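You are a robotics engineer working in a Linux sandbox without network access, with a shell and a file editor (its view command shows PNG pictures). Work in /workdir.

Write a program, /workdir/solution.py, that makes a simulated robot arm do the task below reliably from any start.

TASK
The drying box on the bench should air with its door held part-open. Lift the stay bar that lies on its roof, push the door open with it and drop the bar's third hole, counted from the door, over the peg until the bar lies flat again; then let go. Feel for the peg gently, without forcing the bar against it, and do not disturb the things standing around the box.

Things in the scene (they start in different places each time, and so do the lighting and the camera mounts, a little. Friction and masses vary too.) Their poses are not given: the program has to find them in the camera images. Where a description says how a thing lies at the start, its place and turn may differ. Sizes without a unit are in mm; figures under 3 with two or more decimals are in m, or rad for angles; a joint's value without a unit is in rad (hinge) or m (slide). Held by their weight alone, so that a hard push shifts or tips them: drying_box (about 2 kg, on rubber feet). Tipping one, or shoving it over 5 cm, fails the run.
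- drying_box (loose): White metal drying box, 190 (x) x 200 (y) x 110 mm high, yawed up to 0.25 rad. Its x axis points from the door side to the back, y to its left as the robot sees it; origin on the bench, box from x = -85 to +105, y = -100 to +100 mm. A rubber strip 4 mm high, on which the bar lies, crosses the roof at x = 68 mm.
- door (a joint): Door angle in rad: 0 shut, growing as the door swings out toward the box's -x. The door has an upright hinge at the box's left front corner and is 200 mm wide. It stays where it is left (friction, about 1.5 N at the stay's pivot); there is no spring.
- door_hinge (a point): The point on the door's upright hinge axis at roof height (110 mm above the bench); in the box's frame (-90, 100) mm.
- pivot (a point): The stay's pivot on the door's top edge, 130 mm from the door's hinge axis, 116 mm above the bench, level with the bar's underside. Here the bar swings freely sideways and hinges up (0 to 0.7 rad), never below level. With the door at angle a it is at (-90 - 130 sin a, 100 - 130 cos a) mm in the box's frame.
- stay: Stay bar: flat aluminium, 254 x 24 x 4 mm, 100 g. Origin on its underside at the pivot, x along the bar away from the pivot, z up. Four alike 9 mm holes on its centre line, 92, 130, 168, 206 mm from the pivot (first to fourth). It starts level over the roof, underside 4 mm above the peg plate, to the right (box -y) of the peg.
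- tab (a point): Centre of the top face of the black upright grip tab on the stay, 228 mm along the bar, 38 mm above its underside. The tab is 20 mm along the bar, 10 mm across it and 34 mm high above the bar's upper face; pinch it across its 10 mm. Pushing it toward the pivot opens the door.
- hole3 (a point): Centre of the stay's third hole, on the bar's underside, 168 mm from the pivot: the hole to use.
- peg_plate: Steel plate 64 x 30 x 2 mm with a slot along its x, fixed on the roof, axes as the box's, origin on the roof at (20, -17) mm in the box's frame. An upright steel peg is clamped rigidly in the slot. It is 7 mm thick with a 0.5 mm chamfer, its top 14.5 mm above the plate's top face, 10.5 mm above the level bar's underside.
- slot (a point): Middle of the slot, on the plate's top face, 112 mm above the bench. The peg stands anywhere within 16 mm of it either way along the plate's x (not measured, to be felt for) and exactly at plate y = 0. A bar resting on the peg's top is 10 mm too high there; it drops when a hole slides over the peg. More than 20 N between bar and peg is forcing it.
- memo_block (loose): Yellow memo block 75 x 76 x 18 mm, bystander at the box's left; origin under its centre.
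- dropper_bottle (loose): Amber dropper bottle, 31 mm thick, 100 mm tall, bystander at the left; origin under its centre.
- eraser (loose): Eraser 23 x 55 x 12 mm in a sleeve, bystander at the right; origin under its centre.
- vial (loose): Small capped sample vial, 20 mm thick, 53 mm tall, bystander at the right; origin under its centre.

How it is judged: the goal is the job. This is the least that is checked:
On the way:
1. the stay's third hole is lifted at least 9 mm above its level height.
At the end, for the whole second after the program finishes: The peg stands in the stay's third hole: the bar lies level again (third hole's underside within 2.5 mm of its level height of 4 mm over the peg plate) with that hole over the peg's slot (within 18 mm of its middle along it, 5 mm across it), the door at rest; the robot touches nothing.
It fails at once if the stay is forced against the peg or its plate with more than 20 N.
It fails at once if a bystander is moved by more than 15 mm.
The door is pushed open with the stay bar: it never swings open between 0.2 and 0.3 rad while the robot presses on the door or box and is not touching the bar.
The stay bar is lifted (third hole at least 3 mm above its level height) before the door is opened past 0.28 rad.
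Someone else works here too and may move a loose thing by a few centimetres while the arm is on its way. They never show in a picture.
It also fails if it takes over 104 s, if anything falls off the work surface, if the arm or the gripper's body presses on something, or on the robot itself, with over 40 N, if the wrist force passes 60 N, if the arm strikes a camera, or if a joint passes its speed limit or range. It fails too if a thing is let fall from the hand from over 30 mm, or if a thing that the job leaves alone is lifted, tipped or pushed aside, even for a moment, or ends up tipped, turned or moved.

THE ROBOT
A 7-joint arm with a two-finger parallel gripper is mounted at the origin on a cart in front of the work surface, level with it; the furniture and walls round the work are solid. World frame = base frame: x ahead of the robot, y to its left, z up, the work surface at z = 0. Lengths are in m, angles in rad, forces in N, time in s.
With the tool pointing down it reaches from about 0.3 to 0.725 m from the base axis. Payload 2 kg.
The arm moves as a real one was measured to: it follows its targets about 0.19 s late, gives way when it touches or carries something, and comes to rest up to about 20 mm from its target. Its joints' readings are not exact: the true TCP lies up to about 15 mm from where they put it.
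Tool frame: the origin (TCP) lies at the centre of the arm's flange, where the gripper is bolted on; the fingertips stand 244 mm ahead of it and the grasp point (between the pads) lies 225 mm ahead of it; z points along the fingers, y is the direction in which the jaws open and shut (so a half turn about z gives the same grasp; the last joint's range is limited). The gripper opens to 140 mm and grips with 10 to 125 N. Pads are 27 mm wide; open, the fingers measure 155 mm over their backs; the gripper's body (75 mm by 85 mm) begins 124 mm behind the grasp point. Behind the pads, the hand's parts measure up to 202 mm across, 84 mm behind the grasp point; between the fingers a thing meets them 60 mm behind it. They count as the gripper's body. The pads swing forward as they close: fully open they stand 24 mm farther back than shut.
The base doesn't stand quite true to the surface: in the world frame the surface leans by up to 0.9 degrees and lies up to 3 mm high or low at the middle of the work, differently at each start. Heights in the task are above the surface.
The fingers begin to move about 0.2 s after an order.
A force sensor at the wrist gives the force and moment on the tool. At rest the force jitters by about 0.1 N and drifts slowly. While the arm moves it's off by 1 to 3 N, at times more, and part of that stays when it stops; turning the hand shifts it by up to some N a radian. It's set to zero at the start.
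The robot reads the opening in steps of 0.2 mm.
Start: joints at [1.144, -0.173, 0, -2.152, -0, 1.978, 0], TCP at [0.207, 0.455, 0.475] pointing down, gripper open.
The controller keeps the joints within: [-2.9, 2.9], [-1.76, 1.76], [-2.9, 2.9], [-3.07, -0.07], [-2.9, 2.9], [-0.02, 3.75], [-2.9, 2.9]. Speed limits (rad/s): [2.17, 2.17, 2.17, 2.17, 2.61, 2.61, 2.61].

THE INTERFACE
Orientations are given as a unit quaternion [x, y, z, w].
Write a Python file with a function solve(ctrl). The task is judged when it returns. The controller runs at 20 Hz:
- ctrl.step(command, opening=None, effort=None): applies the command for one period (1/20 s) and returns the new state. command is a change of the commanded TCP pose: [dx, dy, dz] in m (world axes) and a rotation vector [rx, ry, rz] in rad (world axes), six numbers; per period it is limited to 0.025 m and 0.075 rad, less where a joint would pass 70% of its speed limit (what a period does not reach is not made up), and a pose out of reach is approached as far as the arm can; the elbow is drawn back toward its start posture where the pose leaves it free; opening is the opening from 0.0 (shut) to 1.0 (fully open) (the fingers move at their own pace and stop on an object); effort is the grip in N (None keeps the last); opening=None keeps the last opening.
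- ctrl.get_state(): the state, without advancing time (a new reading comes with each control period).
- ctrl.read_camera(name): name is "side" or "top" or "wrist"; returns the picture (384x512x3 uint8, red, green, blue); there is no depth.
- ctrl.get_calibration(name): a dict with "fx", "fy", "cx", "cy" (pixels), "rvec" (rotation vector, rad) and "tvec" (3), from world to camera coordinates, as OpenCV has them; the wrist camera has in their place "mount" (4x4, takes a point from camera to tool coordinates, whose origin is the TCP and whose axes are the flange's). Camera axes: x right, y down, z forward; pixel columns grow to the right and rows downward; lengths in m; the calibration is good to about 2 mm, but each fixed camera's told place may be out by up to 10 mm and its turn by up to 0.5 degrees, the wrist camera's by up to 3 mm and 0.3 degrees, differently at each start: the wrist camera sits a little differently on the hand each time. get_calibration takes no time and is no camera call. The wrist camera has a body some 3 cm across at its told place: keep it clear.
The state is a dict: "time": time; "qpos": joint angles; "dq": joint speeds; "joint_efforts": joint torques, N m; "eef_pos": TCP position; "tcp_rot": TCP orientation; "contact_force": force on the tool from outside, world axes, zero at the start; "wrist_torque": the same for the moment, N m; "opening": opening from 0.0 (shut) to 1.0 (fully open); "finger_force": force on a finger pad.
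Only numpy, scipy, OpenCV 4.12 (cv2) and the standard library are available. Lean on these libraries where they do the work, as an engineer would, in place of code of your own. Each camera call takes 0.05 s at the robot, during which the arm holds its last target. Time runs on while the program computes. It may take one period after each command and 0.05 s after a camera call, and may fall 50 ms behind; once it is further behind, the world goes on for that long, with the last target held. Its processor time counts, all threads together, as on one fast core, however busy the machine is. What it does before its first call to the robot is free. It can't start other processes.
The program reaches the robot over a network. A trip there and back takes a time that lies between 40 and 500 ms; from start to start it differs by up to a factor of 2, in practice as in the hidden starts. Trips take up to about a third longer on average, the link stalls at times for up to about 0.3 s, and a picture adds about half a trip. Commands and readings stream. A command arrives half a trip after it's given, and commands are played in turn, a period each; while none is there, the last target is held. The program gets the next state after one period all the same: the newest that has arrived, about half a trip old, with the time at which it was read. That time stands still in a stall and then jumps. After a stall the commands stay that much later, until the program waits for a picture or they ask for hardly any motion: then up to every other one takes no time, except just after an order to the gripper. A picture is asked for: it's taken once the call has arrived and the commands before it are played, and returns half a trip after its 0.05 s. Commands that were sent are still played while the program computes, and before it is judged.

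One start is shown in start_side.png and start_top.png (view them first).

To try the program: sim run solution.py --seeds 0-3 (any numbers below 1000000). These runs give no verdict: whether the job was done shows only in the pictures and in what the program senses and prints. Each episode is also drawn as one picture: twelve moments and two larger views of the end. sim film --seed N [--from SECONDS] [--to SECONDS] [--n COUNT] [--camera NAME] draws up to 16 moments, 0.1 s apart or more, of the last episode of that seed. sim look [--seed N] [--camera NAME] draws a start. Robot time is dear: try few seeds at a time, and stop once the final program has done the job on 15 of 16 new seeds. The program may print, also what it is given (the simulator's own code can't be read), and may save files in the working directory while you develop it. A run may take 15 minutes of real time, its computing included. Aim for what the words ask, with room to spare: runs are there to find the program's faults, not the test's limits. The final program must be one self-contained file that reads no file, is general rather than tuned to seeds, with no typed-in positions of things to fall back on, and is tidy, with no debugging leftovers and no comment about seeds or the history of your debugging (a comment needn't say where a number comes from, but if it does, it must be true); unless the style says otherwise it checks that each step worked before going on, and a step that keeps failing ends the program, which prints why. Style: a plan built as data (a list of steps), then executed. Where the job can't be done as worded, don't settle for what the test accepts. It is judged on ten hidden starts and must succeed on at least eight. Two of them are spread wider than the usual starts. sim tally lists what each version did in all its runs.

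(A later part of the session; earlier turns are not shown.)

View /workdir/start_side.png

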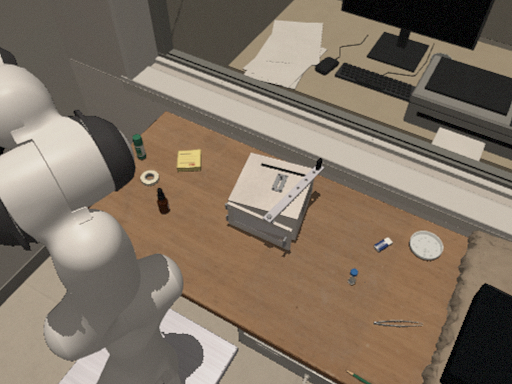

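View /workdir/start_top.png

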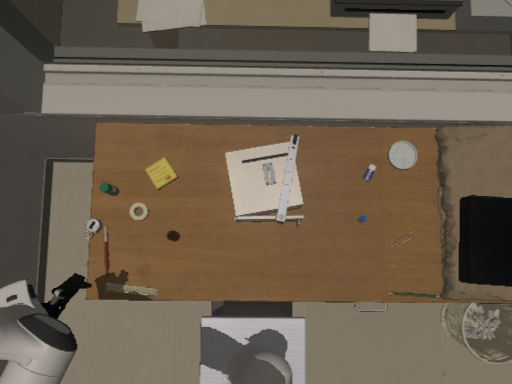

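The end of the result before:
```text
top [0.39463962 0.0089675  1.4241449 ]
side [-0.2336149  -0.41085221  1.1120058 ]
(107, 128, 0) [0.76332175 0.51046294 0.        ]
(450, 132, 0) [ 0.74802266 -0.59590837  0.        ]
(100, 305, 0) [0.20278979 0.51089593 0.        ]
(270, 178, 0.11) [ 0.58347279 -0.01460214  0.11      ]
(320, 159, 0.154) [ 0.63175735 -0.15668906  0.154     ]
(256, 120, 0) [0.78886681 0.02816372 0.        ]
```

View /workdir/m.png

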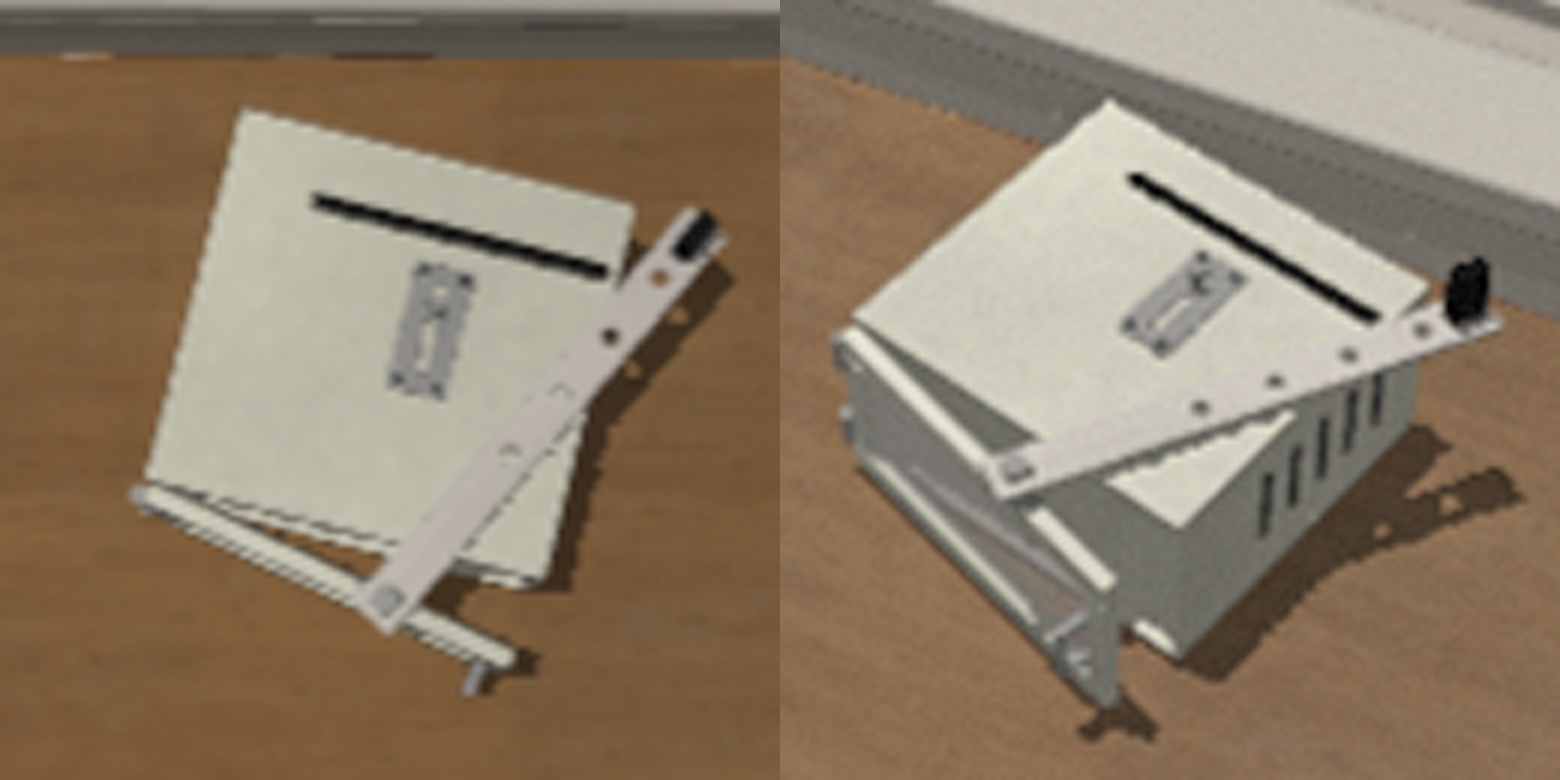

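```bash
cd /workdir; cat > coarse.py <<'E'
import numpy as np, cv2
def rotz(a): return np.array([[np.cos(a),-np.sin(a),0],[np.sin(a),np.cos(a),0],[0,0,1]])
def proj(c,P):
    Rm=cv2.Rodrigues(c['rvec'])[0]; q=P@Rm.T+c['tvec']
    return np.stack([c['fx']*q[...,0]/q[...,2]+c['cx'],c['fy']*q[...,1]/q[...,2]+c['cy']],-1).astype(np.float32)
def coarse(img,c):
    res=0.003
    xs=np.arange(0.25,0.85,res); ys=np.arange(-0.48,0.48,res)
    X,Y=np.meshgrid(xs,ys,indexing='ij')
    uv=proj(c,np.stack([X,Y,X*0+.11],-1))
    g=cv2.remap(img.min(2).astype(np.float32),uv,None,cv2.INTER_LINEAR)
    t=np.arange(-44,45)*res; U,V=np.meshgrid(t,t,indexing='ij'); best=(-1,)
    for yaw in np.arange(-.45,.451,.03):
        x=np.cos(yaw)*U+np.sin(yaw)*V+.01; y=-np.sin(yaw)*U+np.cos(yaw)*V
        T=((x>-.085)&(x<.105)&(abs(y)<.1)).astype(np.float32)
        T[(abs(x-.068)<.004)&(y<.05)&(y>-.095)]=0
        m=cv2.matchTemplate(g,T,cv2.TM_CCOEFF_NORMED); _,v,_,l=cv2.minMaxLoc(m)
        if v>best[0]: best=(v,xs[l[1]+44]-.01*np.cos(yaw),ys[l[0]+44]-.01*np.sin(yaw),yaw)
    v,x,y,yaw=best
    A,B=np.meshgrid(np.arange(0,.26,.01),np.arange(-.7,0,.01),indexing='ij')
    def score(r,w,z):
        P=np.stack([-.09-.13*np.sin(A)+r*np.cos(B)-w*np.sin(B),.1-.13*np.cos(A)+r*np.sin(B)+w*np.cos(B),A*0+z],-1)@rotz(yaw).T+[x,y,0]
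        return cv2.remap(img.min(2).astype(np.float32),proj(c,P),None,cv2.INTER_LINEAR)
    S=-sum(score(.228+d,0,z) for d in(-.006,0,.006) for z in (.14,.154))/6+sum(score(r,w,.12) for r in (.15,.185,.2) for w in(-.008,.008))/6
    i=np.unravel_index(S.argmax(),S.shape)
    return v,x,y,yaw,A[i],B[i]
E
cat > e1.py <<'E'
import numpy as np, pickle, time, cv2, os
from scipy.spatial.transform import Rotation as R
E
tail -n +2 coarse.py >> e1.py; cat >> e1.py <<'E'
def solve(ctrl):
    s=ctrl.get_state()
    cal={n:ctrl.get_calibration(n) for n in ('top','side','wrist')}
    top=ctrl.read_camera('top')
    t=time.process_time(); v,x,y,yaw,a,b=coarse(top,cal['top']); print(v,x,y,yaw,a,b,time.process_time()-t)
    C=dict(p=s['eef_pos'].copy(),r=R.from_quat(s['tcp_rot']),o=1.0); log=[]; pics=[]
    def step(dp,dr):
        C['p']=C['p']+dp; C['r']=R.from_rotvec(dr)*C['r']
        s=ctrl.step(np.r_[dp,dr],C['o']); log.append((C['p'].copy(),C['r'].as_quat(),s)); return s
    def hold(n):
        for _ in range(n): step(np.zeros(3),np.zeros(3))
    def move(p,r,T):
        n=int(T*20); dp=p-C['p']; dr=(r*C['r'].inv()).as_rotvec()
        u=np.diff((1-np.cos(np.linspace(0,np.pi,n+1)))/2)
        for k in u: step(dp*k,dr*k)
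    def pic(name):
        hold(14); im=ctrl.read_camera('wrist'); hold(2); s=ctrl.get_state(); pics.append((name,im,s))
        print(name,round(s['time'],2),((s['eef_pos']-C['p'])*1e3).round(1),(R.from_quat(s['tcp_rot'])*C['r'].inv()).as_rotvec().round(3),s['contact_force'].round(1))
    def down(psi): return R.from_euler('z',psi)*R.from_euler('x',np.pi)
    W=lambda p: rotz(yaw)@np.array(p)+[x,y,0]
    tab=W([-.09-.13*np.sin(a)+.228*np.cos(b),.1-.13*np.cos(a)+.228*np.sin(b),0])
    C['o']=.4
    move(W([.04,-.02,.51]),down(yaw),3.0); pic('view')
    move(tab+[0,0,.46],down(yaw+b),1.5); pic('high')
    move(tab+[0,0,.42],down(yaw+b),1); pic('pre')
    C['o']=.07
    move(W([.08,-.017,.425]),down(yaw),1.5); pic('fin')
    p0=C['p'].copy()
    for d in ([-.04,0,0],[0,0,0],[0,.03,0],[0,0,0],[0,0,.025],[0,0,0]):
        move(p0+d,down(yaw),2.0); hold(8)
    n=len([f for f in os.listdir('data') if f.startswith('e1_')])
    pickle.dump((cal,top,(x,y,yaw,a,b),pics,log),open(f'data/e1_{round(x*1000)}.pkl','wb'))
E
python3 -c "
from coarse import *; import pickle
s,cal,im=pickle.load(open('data/e0.pkl','rb')); print(coarse(im['top'],cal['top']))"
sim run e1.py --seeds 0,4,5; ls data
```

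```text
(0.8614187240600586, np.float64(0.57928662025148), np.float64(-0.01262297373572822), np.float64(-0.2400000000000002), np.float64(0.22), np.float64(-0.45999999999999974))
seed 0: ran (27.84 s)
  peaks (forces smoothed over 0.04 s; joint_speed as a share of its limit): {'wrist_N': 0.85, 'joint_speed': 0.24}
  printed:
    0.8614187240600586 0.57928662025148 -0.01262297373572822 -0.2400000000000002 0.22 -0.45999999999999974 0.08586279299999999
    view 4.4 [-2.9 -0.3 -5.1] [ 0.    -0.017  0.023] [ 1.8 -2.3 -0.1]
    high 7.08 [-5.3  1.  -3.5] [0.004 0.01  0.021] [ 1.5 -3.4 -0.2]
    pre 9.22 [ 0.8 -0.3 -1.3] [0.013 0.008 0.018] [ 1.6 -3.8  0.2]
    fin 11.89 [-1.7 -0.1 -6.2] [ 0.014  0.01  -0.022] [ 2.  -2.8 -0.5]
seed 4: ran (28.4 s, 0.05 s of it while the program computed)
  peaks (forces smoothed over 0.04 s; joint_speed as a share of its limit): {'wrist_N': 0.79, 'joint_speed': 0.2}
  printed:
    0.9065986275672913 0.5732196908527588 0.10108459899846153 -0.21000000000000024 0.11 -0.3199999999999996 0.08388056299999996
    view 4.7 [-3.2 -0.9 -4.9] [-0.    -0.017  0.023] [0.5 1.5 0.1]
    high 7.42 [-5.4 -0.1 -3.4] [-0.001  0.01   0.022] [1.  1.8 0.1]
    pre 9.62 [ 0.8 -0.1 -1.2] [0.01  0.011 0.018] [0.6 1.5 0.4]
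    fin 12.43 [ 6.9 -0.1 -5. ] [ 0.012  0.015 -0.023] [ 0.8  1.9 -0. ]
seed 5: ran (28.42 s)
  peaks (forces smoothed over 0.04 s; joint_speed as a share of its limit): {'wrist_N': 1.38, 'joint_speed': 0.29}
  printed:
    0.8768619894981384 0.5850719136414616 -0.08280287792711043 -0.12000000000000033 0.14 -0.3899999999999997 0.08379016300000003
    view 4.72 [-2.2  1.1 -5.4] [ 0.003 -0.017 -0.   ] [ 1.4 -1.   0.3]
    high 7.47 [-2.4  1.  -4.7] [ 0.005 -0.017  0.02 ] [ 1.2 -1.3 -0.2]
    pre 9.75 [ 0.7 -0.1 -1.5] [0.011 0.007 0.019] [ 1.4 -1.1  0.2]
    fin 12.48 [ 6.7 -1.6 -5.2] [ 0.017  0.01  -0.022] [ 1.2 -0.7  0. ]
seed 0 drawn, picture: /workdir/pics/film_4_0.png
seed 4 drawn, picture: /workdir/pics/film_4_4.png
seed 5 drawn, picture: /workdir/pics/film_4_5.png
3 run
e0.pkl
e1_573.pkl
e1_579.pkl
e1_585.pkl
```

```bash
cd /workdir; python3 -c "
import pickle,cv2,numpy as np
rows=[]
for f in (579,573,585):
    cal,top,g,pics,log=pickle.load(open(f'data/e1_{f}.pkl','rb'))
    rows.append(np.hstack([p[1][...,::-1] for p in pics]))
    if f==579:
        cv2.imwrite('m2.png',cv2.resize(np.hstack([pics[2][1],pics[3][1]])[...,::-1],None,fx=2,fy=2,interpolation=cv2.INTER_CUBIC))
        for p,q,s in log[-290::4]: print(round(s['time'],2),(p*1e3).round(1),((s['eef_pos']-p)*1e3).round(1),(s['eef_pos']*1e3).round(1),s['tcp_rot'].round(3),s['contact_force'].round(1))
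cv2.imwrite('m.png',np.vstack(rows))"
```

View /workdir/m.png

View /workdir/m2.png

```text
11.84 [653.  -48.2 425. ] [-1.7 -0.1 -6.2] [651.2 -48.3 418.8] [ 0.991 -0.131 -0.006 -0.006] [ 1.6 -2.8 -0.4]
12.07 [652.4 -48.2 425. ] [-1.2 -0.1 -6.2] [651.2 -48.3 418.8] [ 0.991 -0.131 -0.006 -0.006] [ 1.8 -2.5 -0.4]
12.23 [650.  -48.2 425. ] [ 1.2 -0.1 -6.2] [651.2 -48.2 418.8] [ 0.991 -0.131 -0.006 -0.006] [ 1.8 -2.6 -0.5]
12.45 [645.9 -48.2 425. ] [ 5.3 -0.1 -6.2] [651.2 -48.3 418.8] [ 0.991 -0.131 -0.006 -0.006] [ 1.7 -2.7 -0.4]
12.68 [640.6 -48.2 425. ] [10.6 -0.1 -6.2] [651.2 -48.2 418.8] [ 0.991 -0.13  -0.006 -0.006] [ 1.8 -2.6 -0.4]
12.86 [634.5 -48.2 425. ] [16.7 -0.1 -6.1] [651.2 -48.2 418.9] [ 0.991 -0.13  -0.006 -0.006] [ 1.8 -2.6 -0.6]
13.07 [628.3 -48.2 425. ] [21.  -0.1 -5.7] [649.3 -48.3 419.3] [ 0.991 -0.13  -0.006 -0.006] [ 2.7 -2.4 -0.1]
13.27 [622.5 -48.2 425. ] [21.6 -0.3 -5.3] [644.1 -48.5 419.7] [ 0.991 -0.13  -0.008 -0.006] [ 1.8 -2.6 -0.4]
13.47 [617.7 -48.2 425. ] [20.2 -0.3 -5. ] [637.9 -48.5 420. ] [ 0.991 -0.13  -0.008 -0.005] [ 1.6 -2.2 -0. ]
13.67 [614.5 -48.2 425. ] [17.4 -0.2 -4.8] [631.9 -48.4 420.2] [ 0.991 -0.13  -0.008 -0.005] [ 2.3 -2.6 -0.2]
13.87 [613.  -48.2 425. ] [13.7 -0.2 -4.8] [626.7 -48.4 420.2] [ 0.991 -0.13  -0.008 -0.004] [ 1.8 -2.4  0.2]
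14.07 [613.  -48.2 425. ] [ 9.7 -0.2 -4.7] [622.6 -48.4 420.3] [ 0.992 -0.13  -0.008 -0.004] [ 2.  -2.2 -0. ]
14.26 [613.  -48.2 425. ] [ 7.7 -0.2 -4.6] [620.6 -48.3 420.4] [ 0.992 -0.13  -0.008 -0.004] [ 1.8 -2.4 -0.1]
14.44 [613.5 -48.2 425. ] [ 6.5 -0.1 -4.7] [620.  -48.3 420.3] [ 0.992 -0.13  -0.008 -0.004] [ 2.  -2.5 -0.1]
14.67 [615.9 -48.2 425. ] [ 4.  -0.1 -4.8] [619.9 -48.3 420.2] [ 0.992 -0.13  -0.008 -0.004] [ 2.  -2.7  0. ]
14.88 [620.  -48.2 425. ] [-0.  -0.1 -4.8] [619.9 -48.2 420.2] [ 0.992 -0.13  -0.008 -0.003] [ 2.  -2.6 -0.1]
15.07 [625.3 -48.2 425. ] [-5.3  0.1 -4.7] [620.  -48.1 420.3] [ 0.992 -0.13  -0.007 -0.003] [ 1.9 -2.5 -0.1]
15.25 [631.4 -48.2 425. ] [-11.2   0.3  -4.7] [620.2 -47.8 420.3] [ 0.992 -0.129 -0.007 -0.003] [ 1.9 -2.6  0.1]
15.47 [637.6 -48.2 425. ] [-17.    0.7  -3.8] [620.6 -47.5 421.2] [ 0.992 -0.129 -0.006 -0.003] [ 1.7 -2.7 -0.4]
15.68 [643.4 -48.2 425. ] [-19.3   0.8  -1.6] [624.1 -47.3 423.4] [ 0.992 -0.129 -0.002 -0.004] [ 2.5 -2.5 -0.1]
15.88 [648.2 -48.2 425. ] [-18.    0.8  -2. ] [630.1 -47.4 423. ] [ 0.992 -0.128  0.    -0.004] [ 1.8 -2.3  0. ]
16.05 [651.4 -48.2 425. ] [-16.    0.7  -2.9] [635.5 -47.5 422.1] [ 0.992 -0.128  0.002 -0.004] [ 1.8 -2.7 -0.1]
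16.27 [652.9 -48.2 425. ] [-11.4   0.6  -3.4] [641.5 -47.6 421.6] [ 0.992 -0.128  0.005 -0.004] [ 2.  -2.8  0.2]
16.4 [653.  -48.2 425. ] [-8.6  0.5 -3.6] [644.4 -47.6 421.4] [ 0.992 -0.128  0.006 -0.004] [ 1.4 -2.8 -0. ]
16.67 [653.  -48.2 425. ] [-5.1  0.5 -3.9] [647.8 -47.7 421.1] [ 0.992 -0.128  0.008 -0.004] [ 2.  -2.2 -0.1]
16.88 [653.  -47.7 425. ] [-4.5  0.  -3.9] [648.5 -47.7 421.1] [ 0.992 -0.128  0.008 -0.004] [ 2.  -2.2 -0.3]
17.05 [653.  -45.9 425. ] [-4.4 -1.8 -3.8] [648.5 -47.7 421.2] [ 0.992 -0.128  0.008 -0.004] [ 2.  -2.5 -0.2]
17.27 [653.  -42.9 425. ] [-4.4 -4.4 -3.8] [648.6 -47.3 421.2] [ 0.992 -0.127  0.008 -0.004] [ 2.1 -2.5 -0.3]
17.46 [653.  -38.9 425. ] [-4.3 -7.  -3.8] [648.7 -45.9 421.2] [ 0.992 -0.126  0.008 -0.004] [ 1.8 -2.9 -0.4]
17.66 [653.  -34.3 425. ] [-4.1 -8.8 -3.8] [648.9 -43.1 421.2] [ 0.992 -0.124  0.008 -0.004] [ 1.5 -2.7 -0.4]
17.87 [653.  -29.7 425. ] [-3.8 -9.7 -3.8] [649.1 -39.3 421.2] [ 0.993 -0.121  0.008 -0.004] [ 1.9 -2.4 -0.2]
18.05 [653.  -25.3 425. ] [ -3.6 -10.2  -3.8] [649.3 -35.5 421.2] [ 0.993 -0.118  0.008 -0.004] [ 2.3 -2.5  0.3]
18.27 [653.  -21.7 425. ] [-3.4 -9.1 -3.8] [649.6 -30.8 421.2] [ 0.993 -0.115  0.008 -0.004] [ 2.  -2.7 -0.2]
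18.38 [653.  -19.3 425. ] [-3.3 -9.5 -3.8] [649.7 -28.8 421.2] [ 0.994 -0.113  0.008 -0.004] [ 2.  -2.6  0.3]
18.62 [653.  -18.2 425. ] [-3.1 -6.3 -3.8] [649.8 -24.5 421.2] [ 0.994 -0.11   0.008 -0.005] [ 1.8 -2.4  0.1]
18.87 [653.  -18.2 425. ] [-3.  -3.7 -3.8] [649.9 -21.8 421.2] [ 0.994 -0.109  0.008 -0.005] [ 2.  -2.5 -0.1]
19.07 [653.  -18.2 425. ] [-3.  -2.3 -3.8] [650.  -20.5 421.2] [ 0.994 -0.109  0.008 -0.005] [ 2.3 -3.  -0.2]
19.27 [653.  -18.6 425. ] [-3.  -1.6 -3.8] [650.  -20.2 421.2] [ 0.994 -0.109  0.008 -0.005] [ 2.2 -2.6 -0.1]
19.46 [653.  -20.4 425. ] [-3.   0.2 -3.8] [650.  -20.2 421.2] [ 0.994 -0.109  0.008 -0.005] [ 2.2 -2.6 -0. ]
19.68 [653.  -23.4 425. ] [-3.   3.2 -3.8] [650.  -20.2 421.2] [ 0.994 -0.109  0.008 -0.005] [ 2.2 -2.6 -0.3]
19.88 [653.  -27.4 425. ] [-3.   6.1 -3.8] [649.9 -21.3 421.2] [ 0.994 -0.11   0.008 -0.004] [ 1.8 -2.5 -0.2]
20.07 [653. -32. 425.] [-3.1  8.2 -3.8] [649.9 -23.8 421.2] [ 0.994 -0.112  0.008 -0.004] [ 2.3 -2.1 -0.2]
20.23 [653.  -36.7 425. ] [-3.2 10.3 -3.8] [649.8 -26.4 421.2] [ 0.993 -0.114  0.008 -0.003] [ 1.9 -2.4 -0.3]
20.45 [653. -41. 425.] [-3.4 10.9 -3.8] [649.6 -30.1 421.2] [ 0.993 -0.117  0.008 -0.002] [ 2.2 -2.3 -0.2]
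20.66 [653.  -44.6 425. ] [-3.5 10.8 -3.8] [649.4 -33.8 421.2] [ 0.993 -0.12   0.008 -0.001] [ 2.4 -2.3 -0.4]
20.84 [653. -47. 425.] [-3.7 10.  -3.8] [649.2 -37.  421.2] [ 0.992 -0.123  0.008 -0.   ] [ 2.1 -2.5  0.1]
21.07 [653.  -48.1 425. ] [-3.9  7.1 -3.8] [649.  -41.  421.2] [ 0.992 -0.126  0.009 -0.   ] [ 2.2 -2.4 -0.1]
21.27 [653.  -48.2 425. ] [-4.1  5.1 -3.8] [648.9 -43.1 421.2] [ 0.992 -0.127  0.009 -0.   ] [ 2.1 -2.2  0.3]
21.45 [653.  -48.2 425. ] [-4.1  4.3 -3.8] [648.8 -43.9 421.2] [ 0.992 -0.128  0.009 -0.   ] [ 2.1 -2.2  0.2]
21.66 [653.  -48.2 425.3] [-4.1  4.2 -4.1] [648.8 -44.  421.2] [ 0.992 -0.128  0.009 -0.   ] [ 2. -2.  0.]
21.88 [653.  -48.2 426.8] [-4.1  4.2 -5.6] [648.8 -44.  421.3] [ 0.992 -0.128  0.009 -0.   ] [ 1.9 -2.2 -0.2]
22.04 [653.  -48.2 429.4] [-4.1  4.2 -8. ] [648.9 -44.  421.4] [ 0.992 -0.128  0.009 -0.   ] [ 1.9 -2.   0.1]
22.15 [653.  -48.2 432.7] [ -4.    4.2 -10.9] [649.  -44.  421.8] [ 0.992 -0.128  0.009 -0.   ] [ 1.8 -1.9 -0.1]
22.46 [653.  -48.2 436.5] [ -3.5   4.1 -12. ] [649.5 -44.  424.5] [ 0.992 -0.128  0.009 -0.   ] [ 2.1 -1.9  0. ]
22.67 [653.  -48.2 440.4] [ -3.2   4.1 -14.8] [649.7 -44.  425.6] [ 0.992 -0.128  0.008 -0.   ] [ 1.9 -2.5 -0.3]
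22.84 [653.  -48.2 444. ] [ -2.9   4.1 -16.2] [650.1 -44.1 427.8] [ 0.992 -0.128  0.008 -0.   ] [ 2.3 -2.1 -0.2]
23.07 [653.  -48.2 447. ] [ -2.1   4.  -15.2] [650.8 -44.2 431.8] [ 0.992 -0.128  0.008 -0.   ] [ 2.  -3.   0.2]
23.27 [653.  -48.2 449. ] [ -1.5   3.9 -13.8] [651.4 -44.3 435.3] [ 0.992 -0.128  0.008 -0.   ] [ 1.7 -2.2 -0.3]
23.48 [653.  -48.2 450. ] [ -1.    3.8 -11.5] [651.9 -44.3 438.4] [ 0.992 -0.128  0.008 -0.   ] [ 2.  -2.5 -0.1]
23.68 [653.  -48.2 450. ] [-0.6  3.8 -9. ] [652.3 -44.4 441. ] [ 0.992 -0.128  0.008 -0.   ] [ 1.6 -2.9  0. ]
23.88 [653.  -48.2 450. ] [-0.4  3.7 -7.4] [652.6 -44.4 442.6] [ 0.992 -0.128  0.008 -0.   ] [ 2.  -2.6  0.3]
24.06 [653.  -48.2 449.7] [-0.3  3.7 -6.4] [652.7 -44.4 443.2] [ 0.992 -0.128  0.008 -0.   ] [ 2.  -2.6 -0.6]
24.06 [653.  -48.2 448.2] [-0.3  3.7 -4.9] [652.7 -44.4 443.2] [ 0.992 -0.128  0.008 -0.   ] [ 2.  -2.6 -0.6]
24.48 [653.  -48.2 445.6] [-0.3  3.7 -2.3] [652.7 -44.5 443.3] [ 0.992 -0.128  0.008 -0.   ] [ 2.  -2.6 -0.5]
24.67 [653.  -48.2 442.3] [-0.3  3.7  1. ] [652.7 -44.5 443.3] [ 0.992 -0.128  0.008 -0.   ] [ 2.  -2.6 -0.5]
24.86 [653.  -48.2 438.5] [-0.3  3.6  4.8] [652.7 -44.5 443.3] [ 0.992 -0.128  0.008 -0.   ] [ 2.3 -2.6 -0.4]
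25.07 [653.  -48.2 434.6] [-0.3  3.6  8.5] [652.7 -44.5 443.1] [ 0.992 -0.128  0.008  0.   ] [ 2.2 -2.5 -0.3]
25.26 [653.  -48.2 431. ] [ 0.1  3.6 10. ] [653.  -44.6 441. ] [ 0.992 -0.128  0.006  0.   ] [ 2.  -2.7 -0.2]
25.48 [653.  -48.2 428. ] [0.7 3.5 9.1] [653.7 -44.7 437.1] [ 0.992 -0.128  0.003  0.   ] [ 2.2 -2.3 -0.1]
25.66 [653.  -48.2 426. ] [1.  3.4 7.9] [653.9 -44.7 433.9] [ 0.992 -0.128  0.     0.   ] [ 2.  -2.3  0. ]
25.78 [653.  -48.2 425. ] [0.8 3.4 6.8] [653.8 -44.7 431.8] [ 0.992 -0.128 -0.001  0.001] [ 2.  -2.2  0.5]
26.04 [653.  -48.2 425. ] [0.4 3.4 3.3] [653.4 -44.7 428.3] [ 0.992 -0.128 -0.005  0.001] [ 2.  -2.6  0.6]
26.27 [653.  -48.2 425. ] [0.3 3.4 1.3] [653.3 -44.8 426.3] [ 0.992 -0.128 -0.005  0.001] [ 2.  -2.7 -0.1]
```

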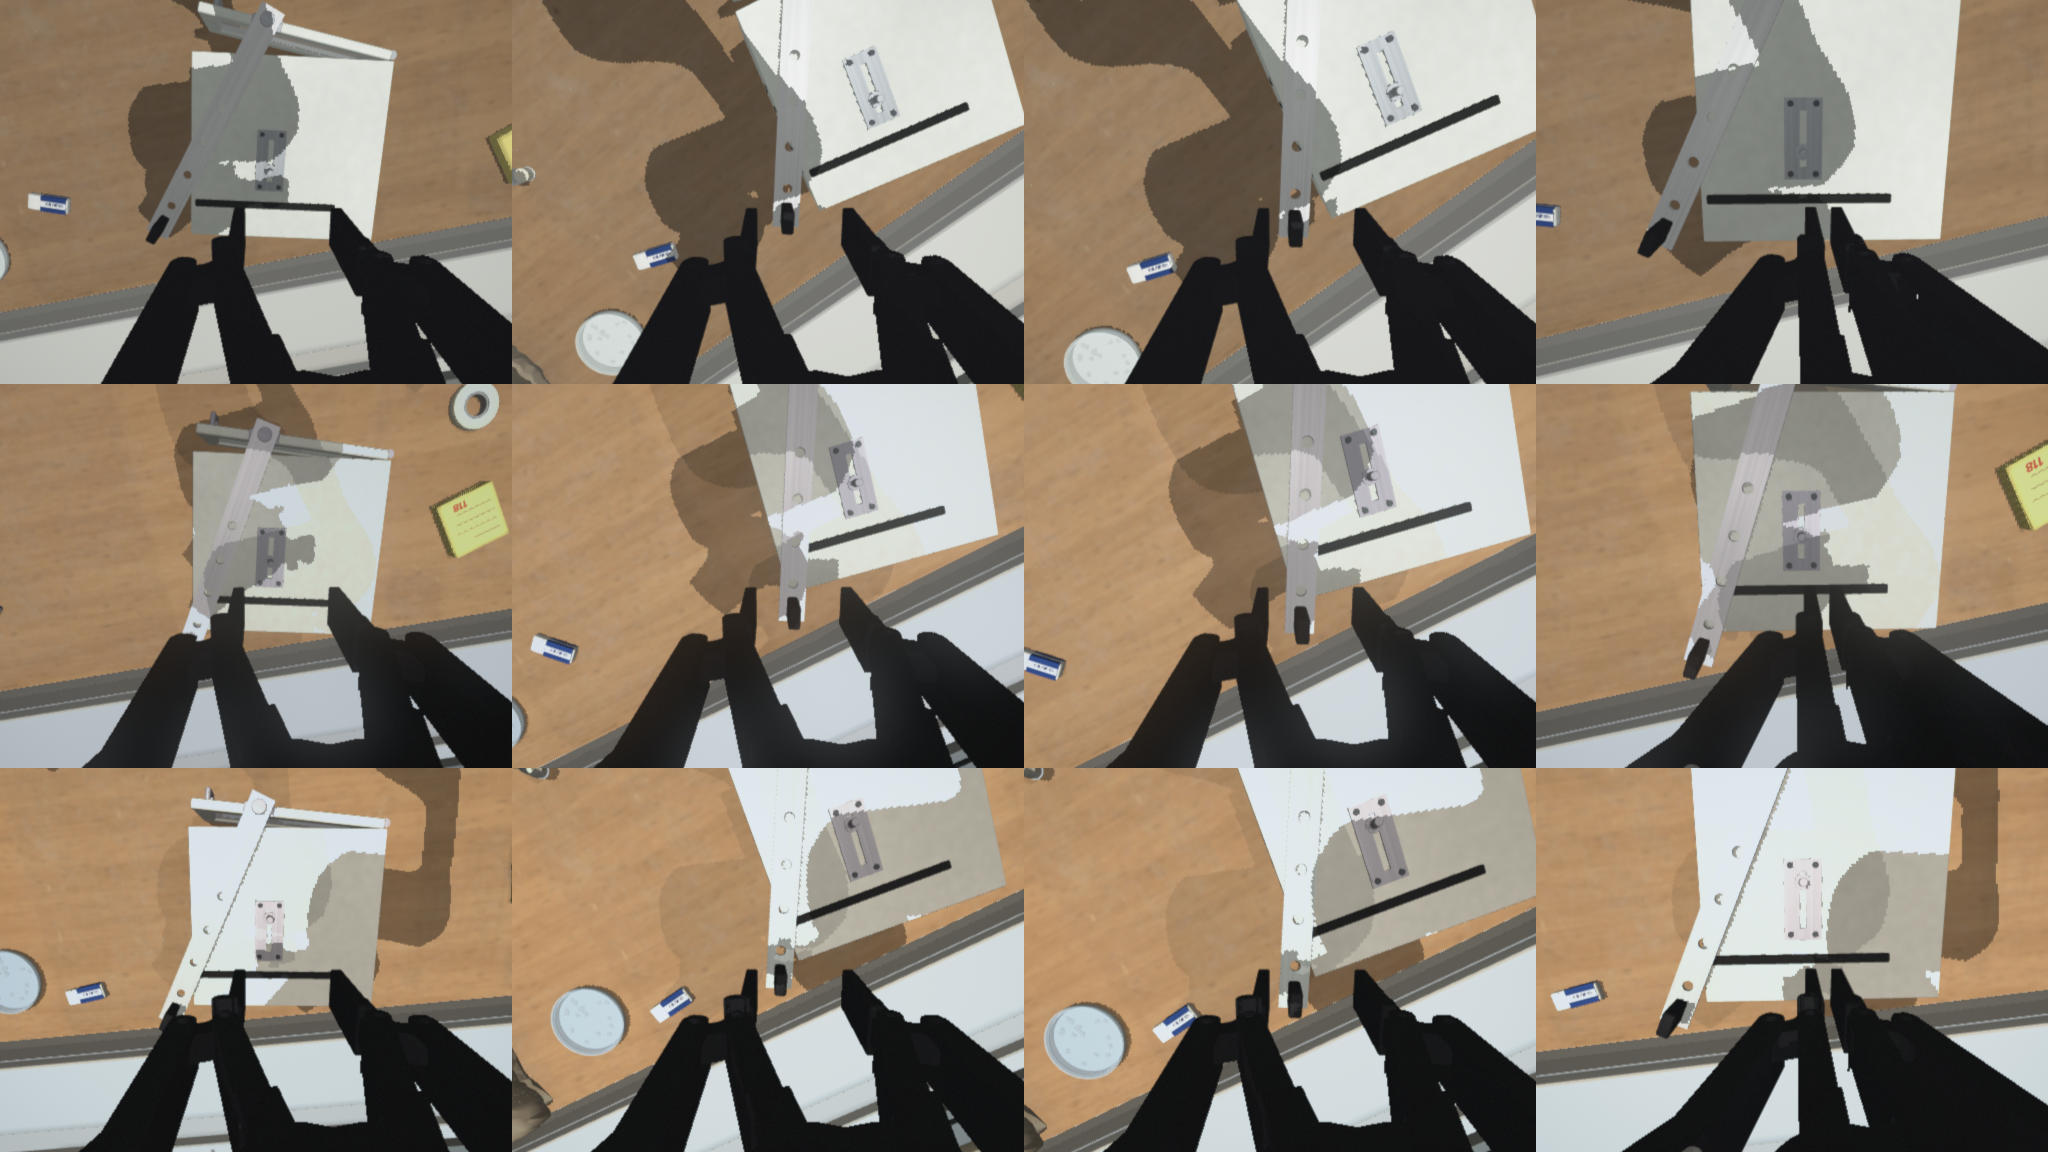

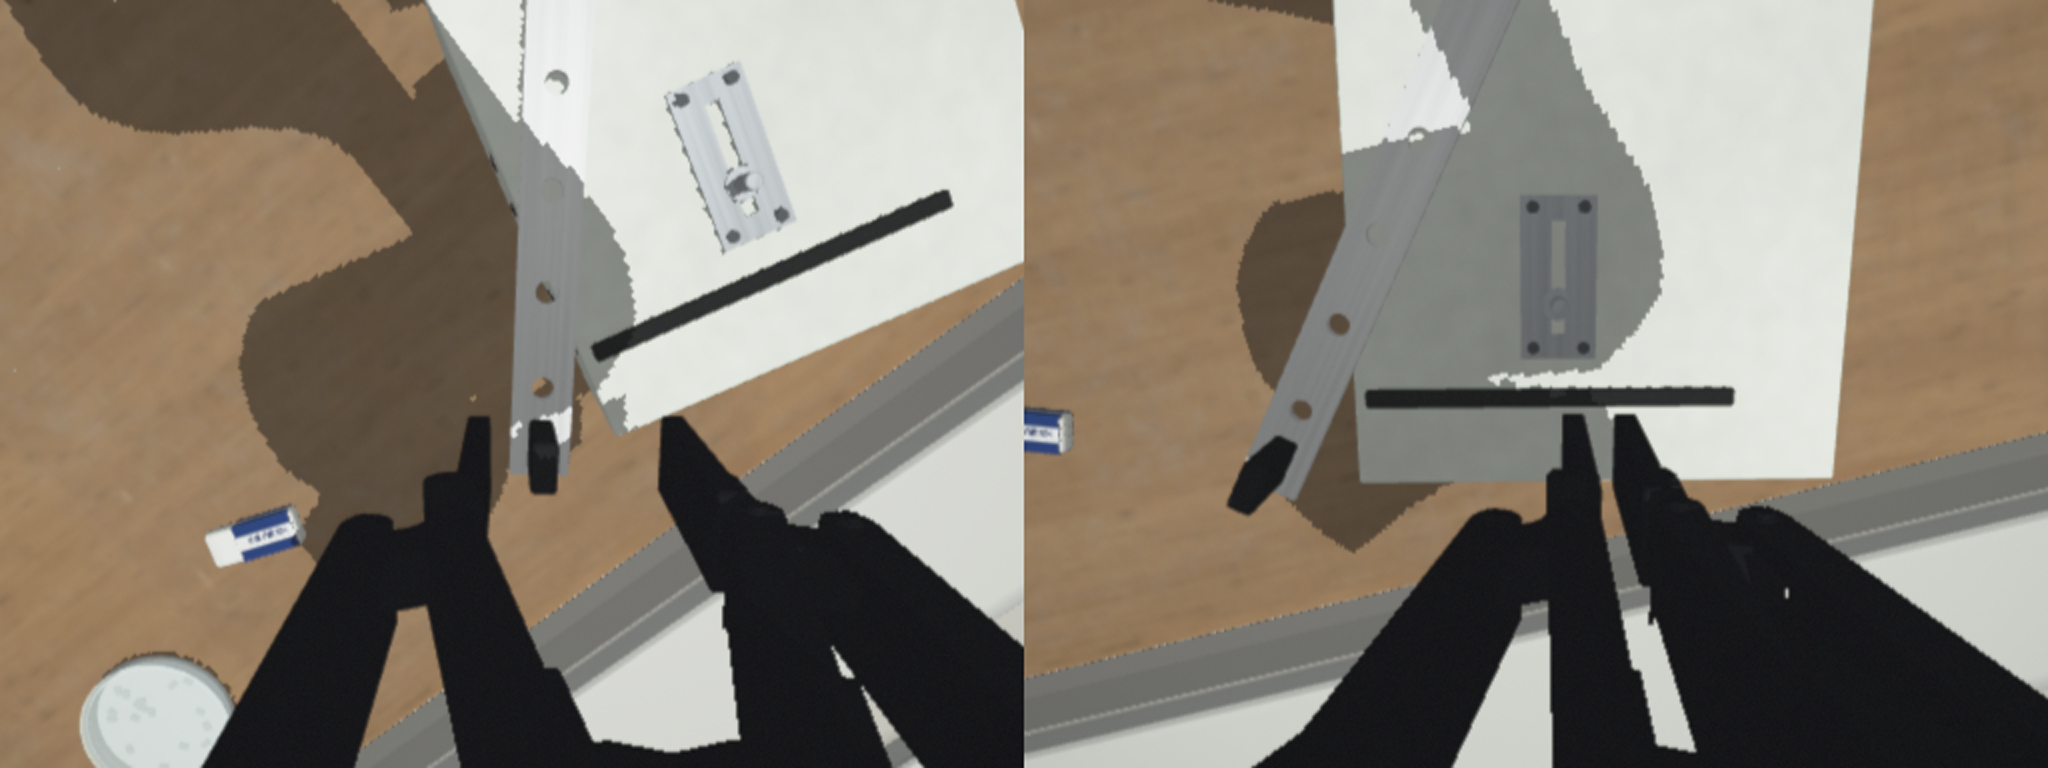

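```bash
cd /workdir; python3 -c "
import pickle,cv2,numpy as np
rows=[]
for f in (579,573,585):
    cal,top,g,pics,log=pickle.load(open(f'data/e1_{f}.pkl','rb'))
    im=pics[3][1][:270,90:430]
    L=np.log(im.astype(np.float32)+8)
    a=(L[...,0]+L[...,2])/2-L[...,1]; b=L[...,0]-L[...,2]
    g=lambda x:np.dstack([np.clip(x,0,255).astype(np.uint8)]*3)
    rows.append(cv2.resize(np.hstack([im[...,::-1],g(128+a*1500),g(128+b*400)]),None,fx=2,fy=2,interpolation=cv2.INTER_NEAREST))
    print(im[20:24,250:254].reshape(-1,3).std(0),im[250:254,10:14].reshape(-1,3).mean(0))
cv2.imwrite('m.png',np.vstack(rows))
rows=[]
for f in (579,573,585):
    cal,top,g,pics,log=pickle.load(open(f'data/e1_{f}.pkl','rb'))
    rows.append(np.hstack([cv2.resize(pics[k][1][y:y+130,x:x+90,::-1],None,fx=5,fy=5,interpolation=cv2.INTER_CUBIC) for k,x,y in ((0,225,105),(1,300,20),(2,305,15),(3,222,75))]))
cv2.imwrite('m2.png',np.vstack(rows))
"
```

View /workdir/m.png

View /workdir/m2.png

```text
[0.5        0.49607837 0.39031237] [89.625 76.5   62.125]
[0.65847836 0.881671   0.84548433] [168.9375 134.625  100.25  ]
[0.39031237 0.         0.        ] [185.1875 145.1875 103.3125]
```

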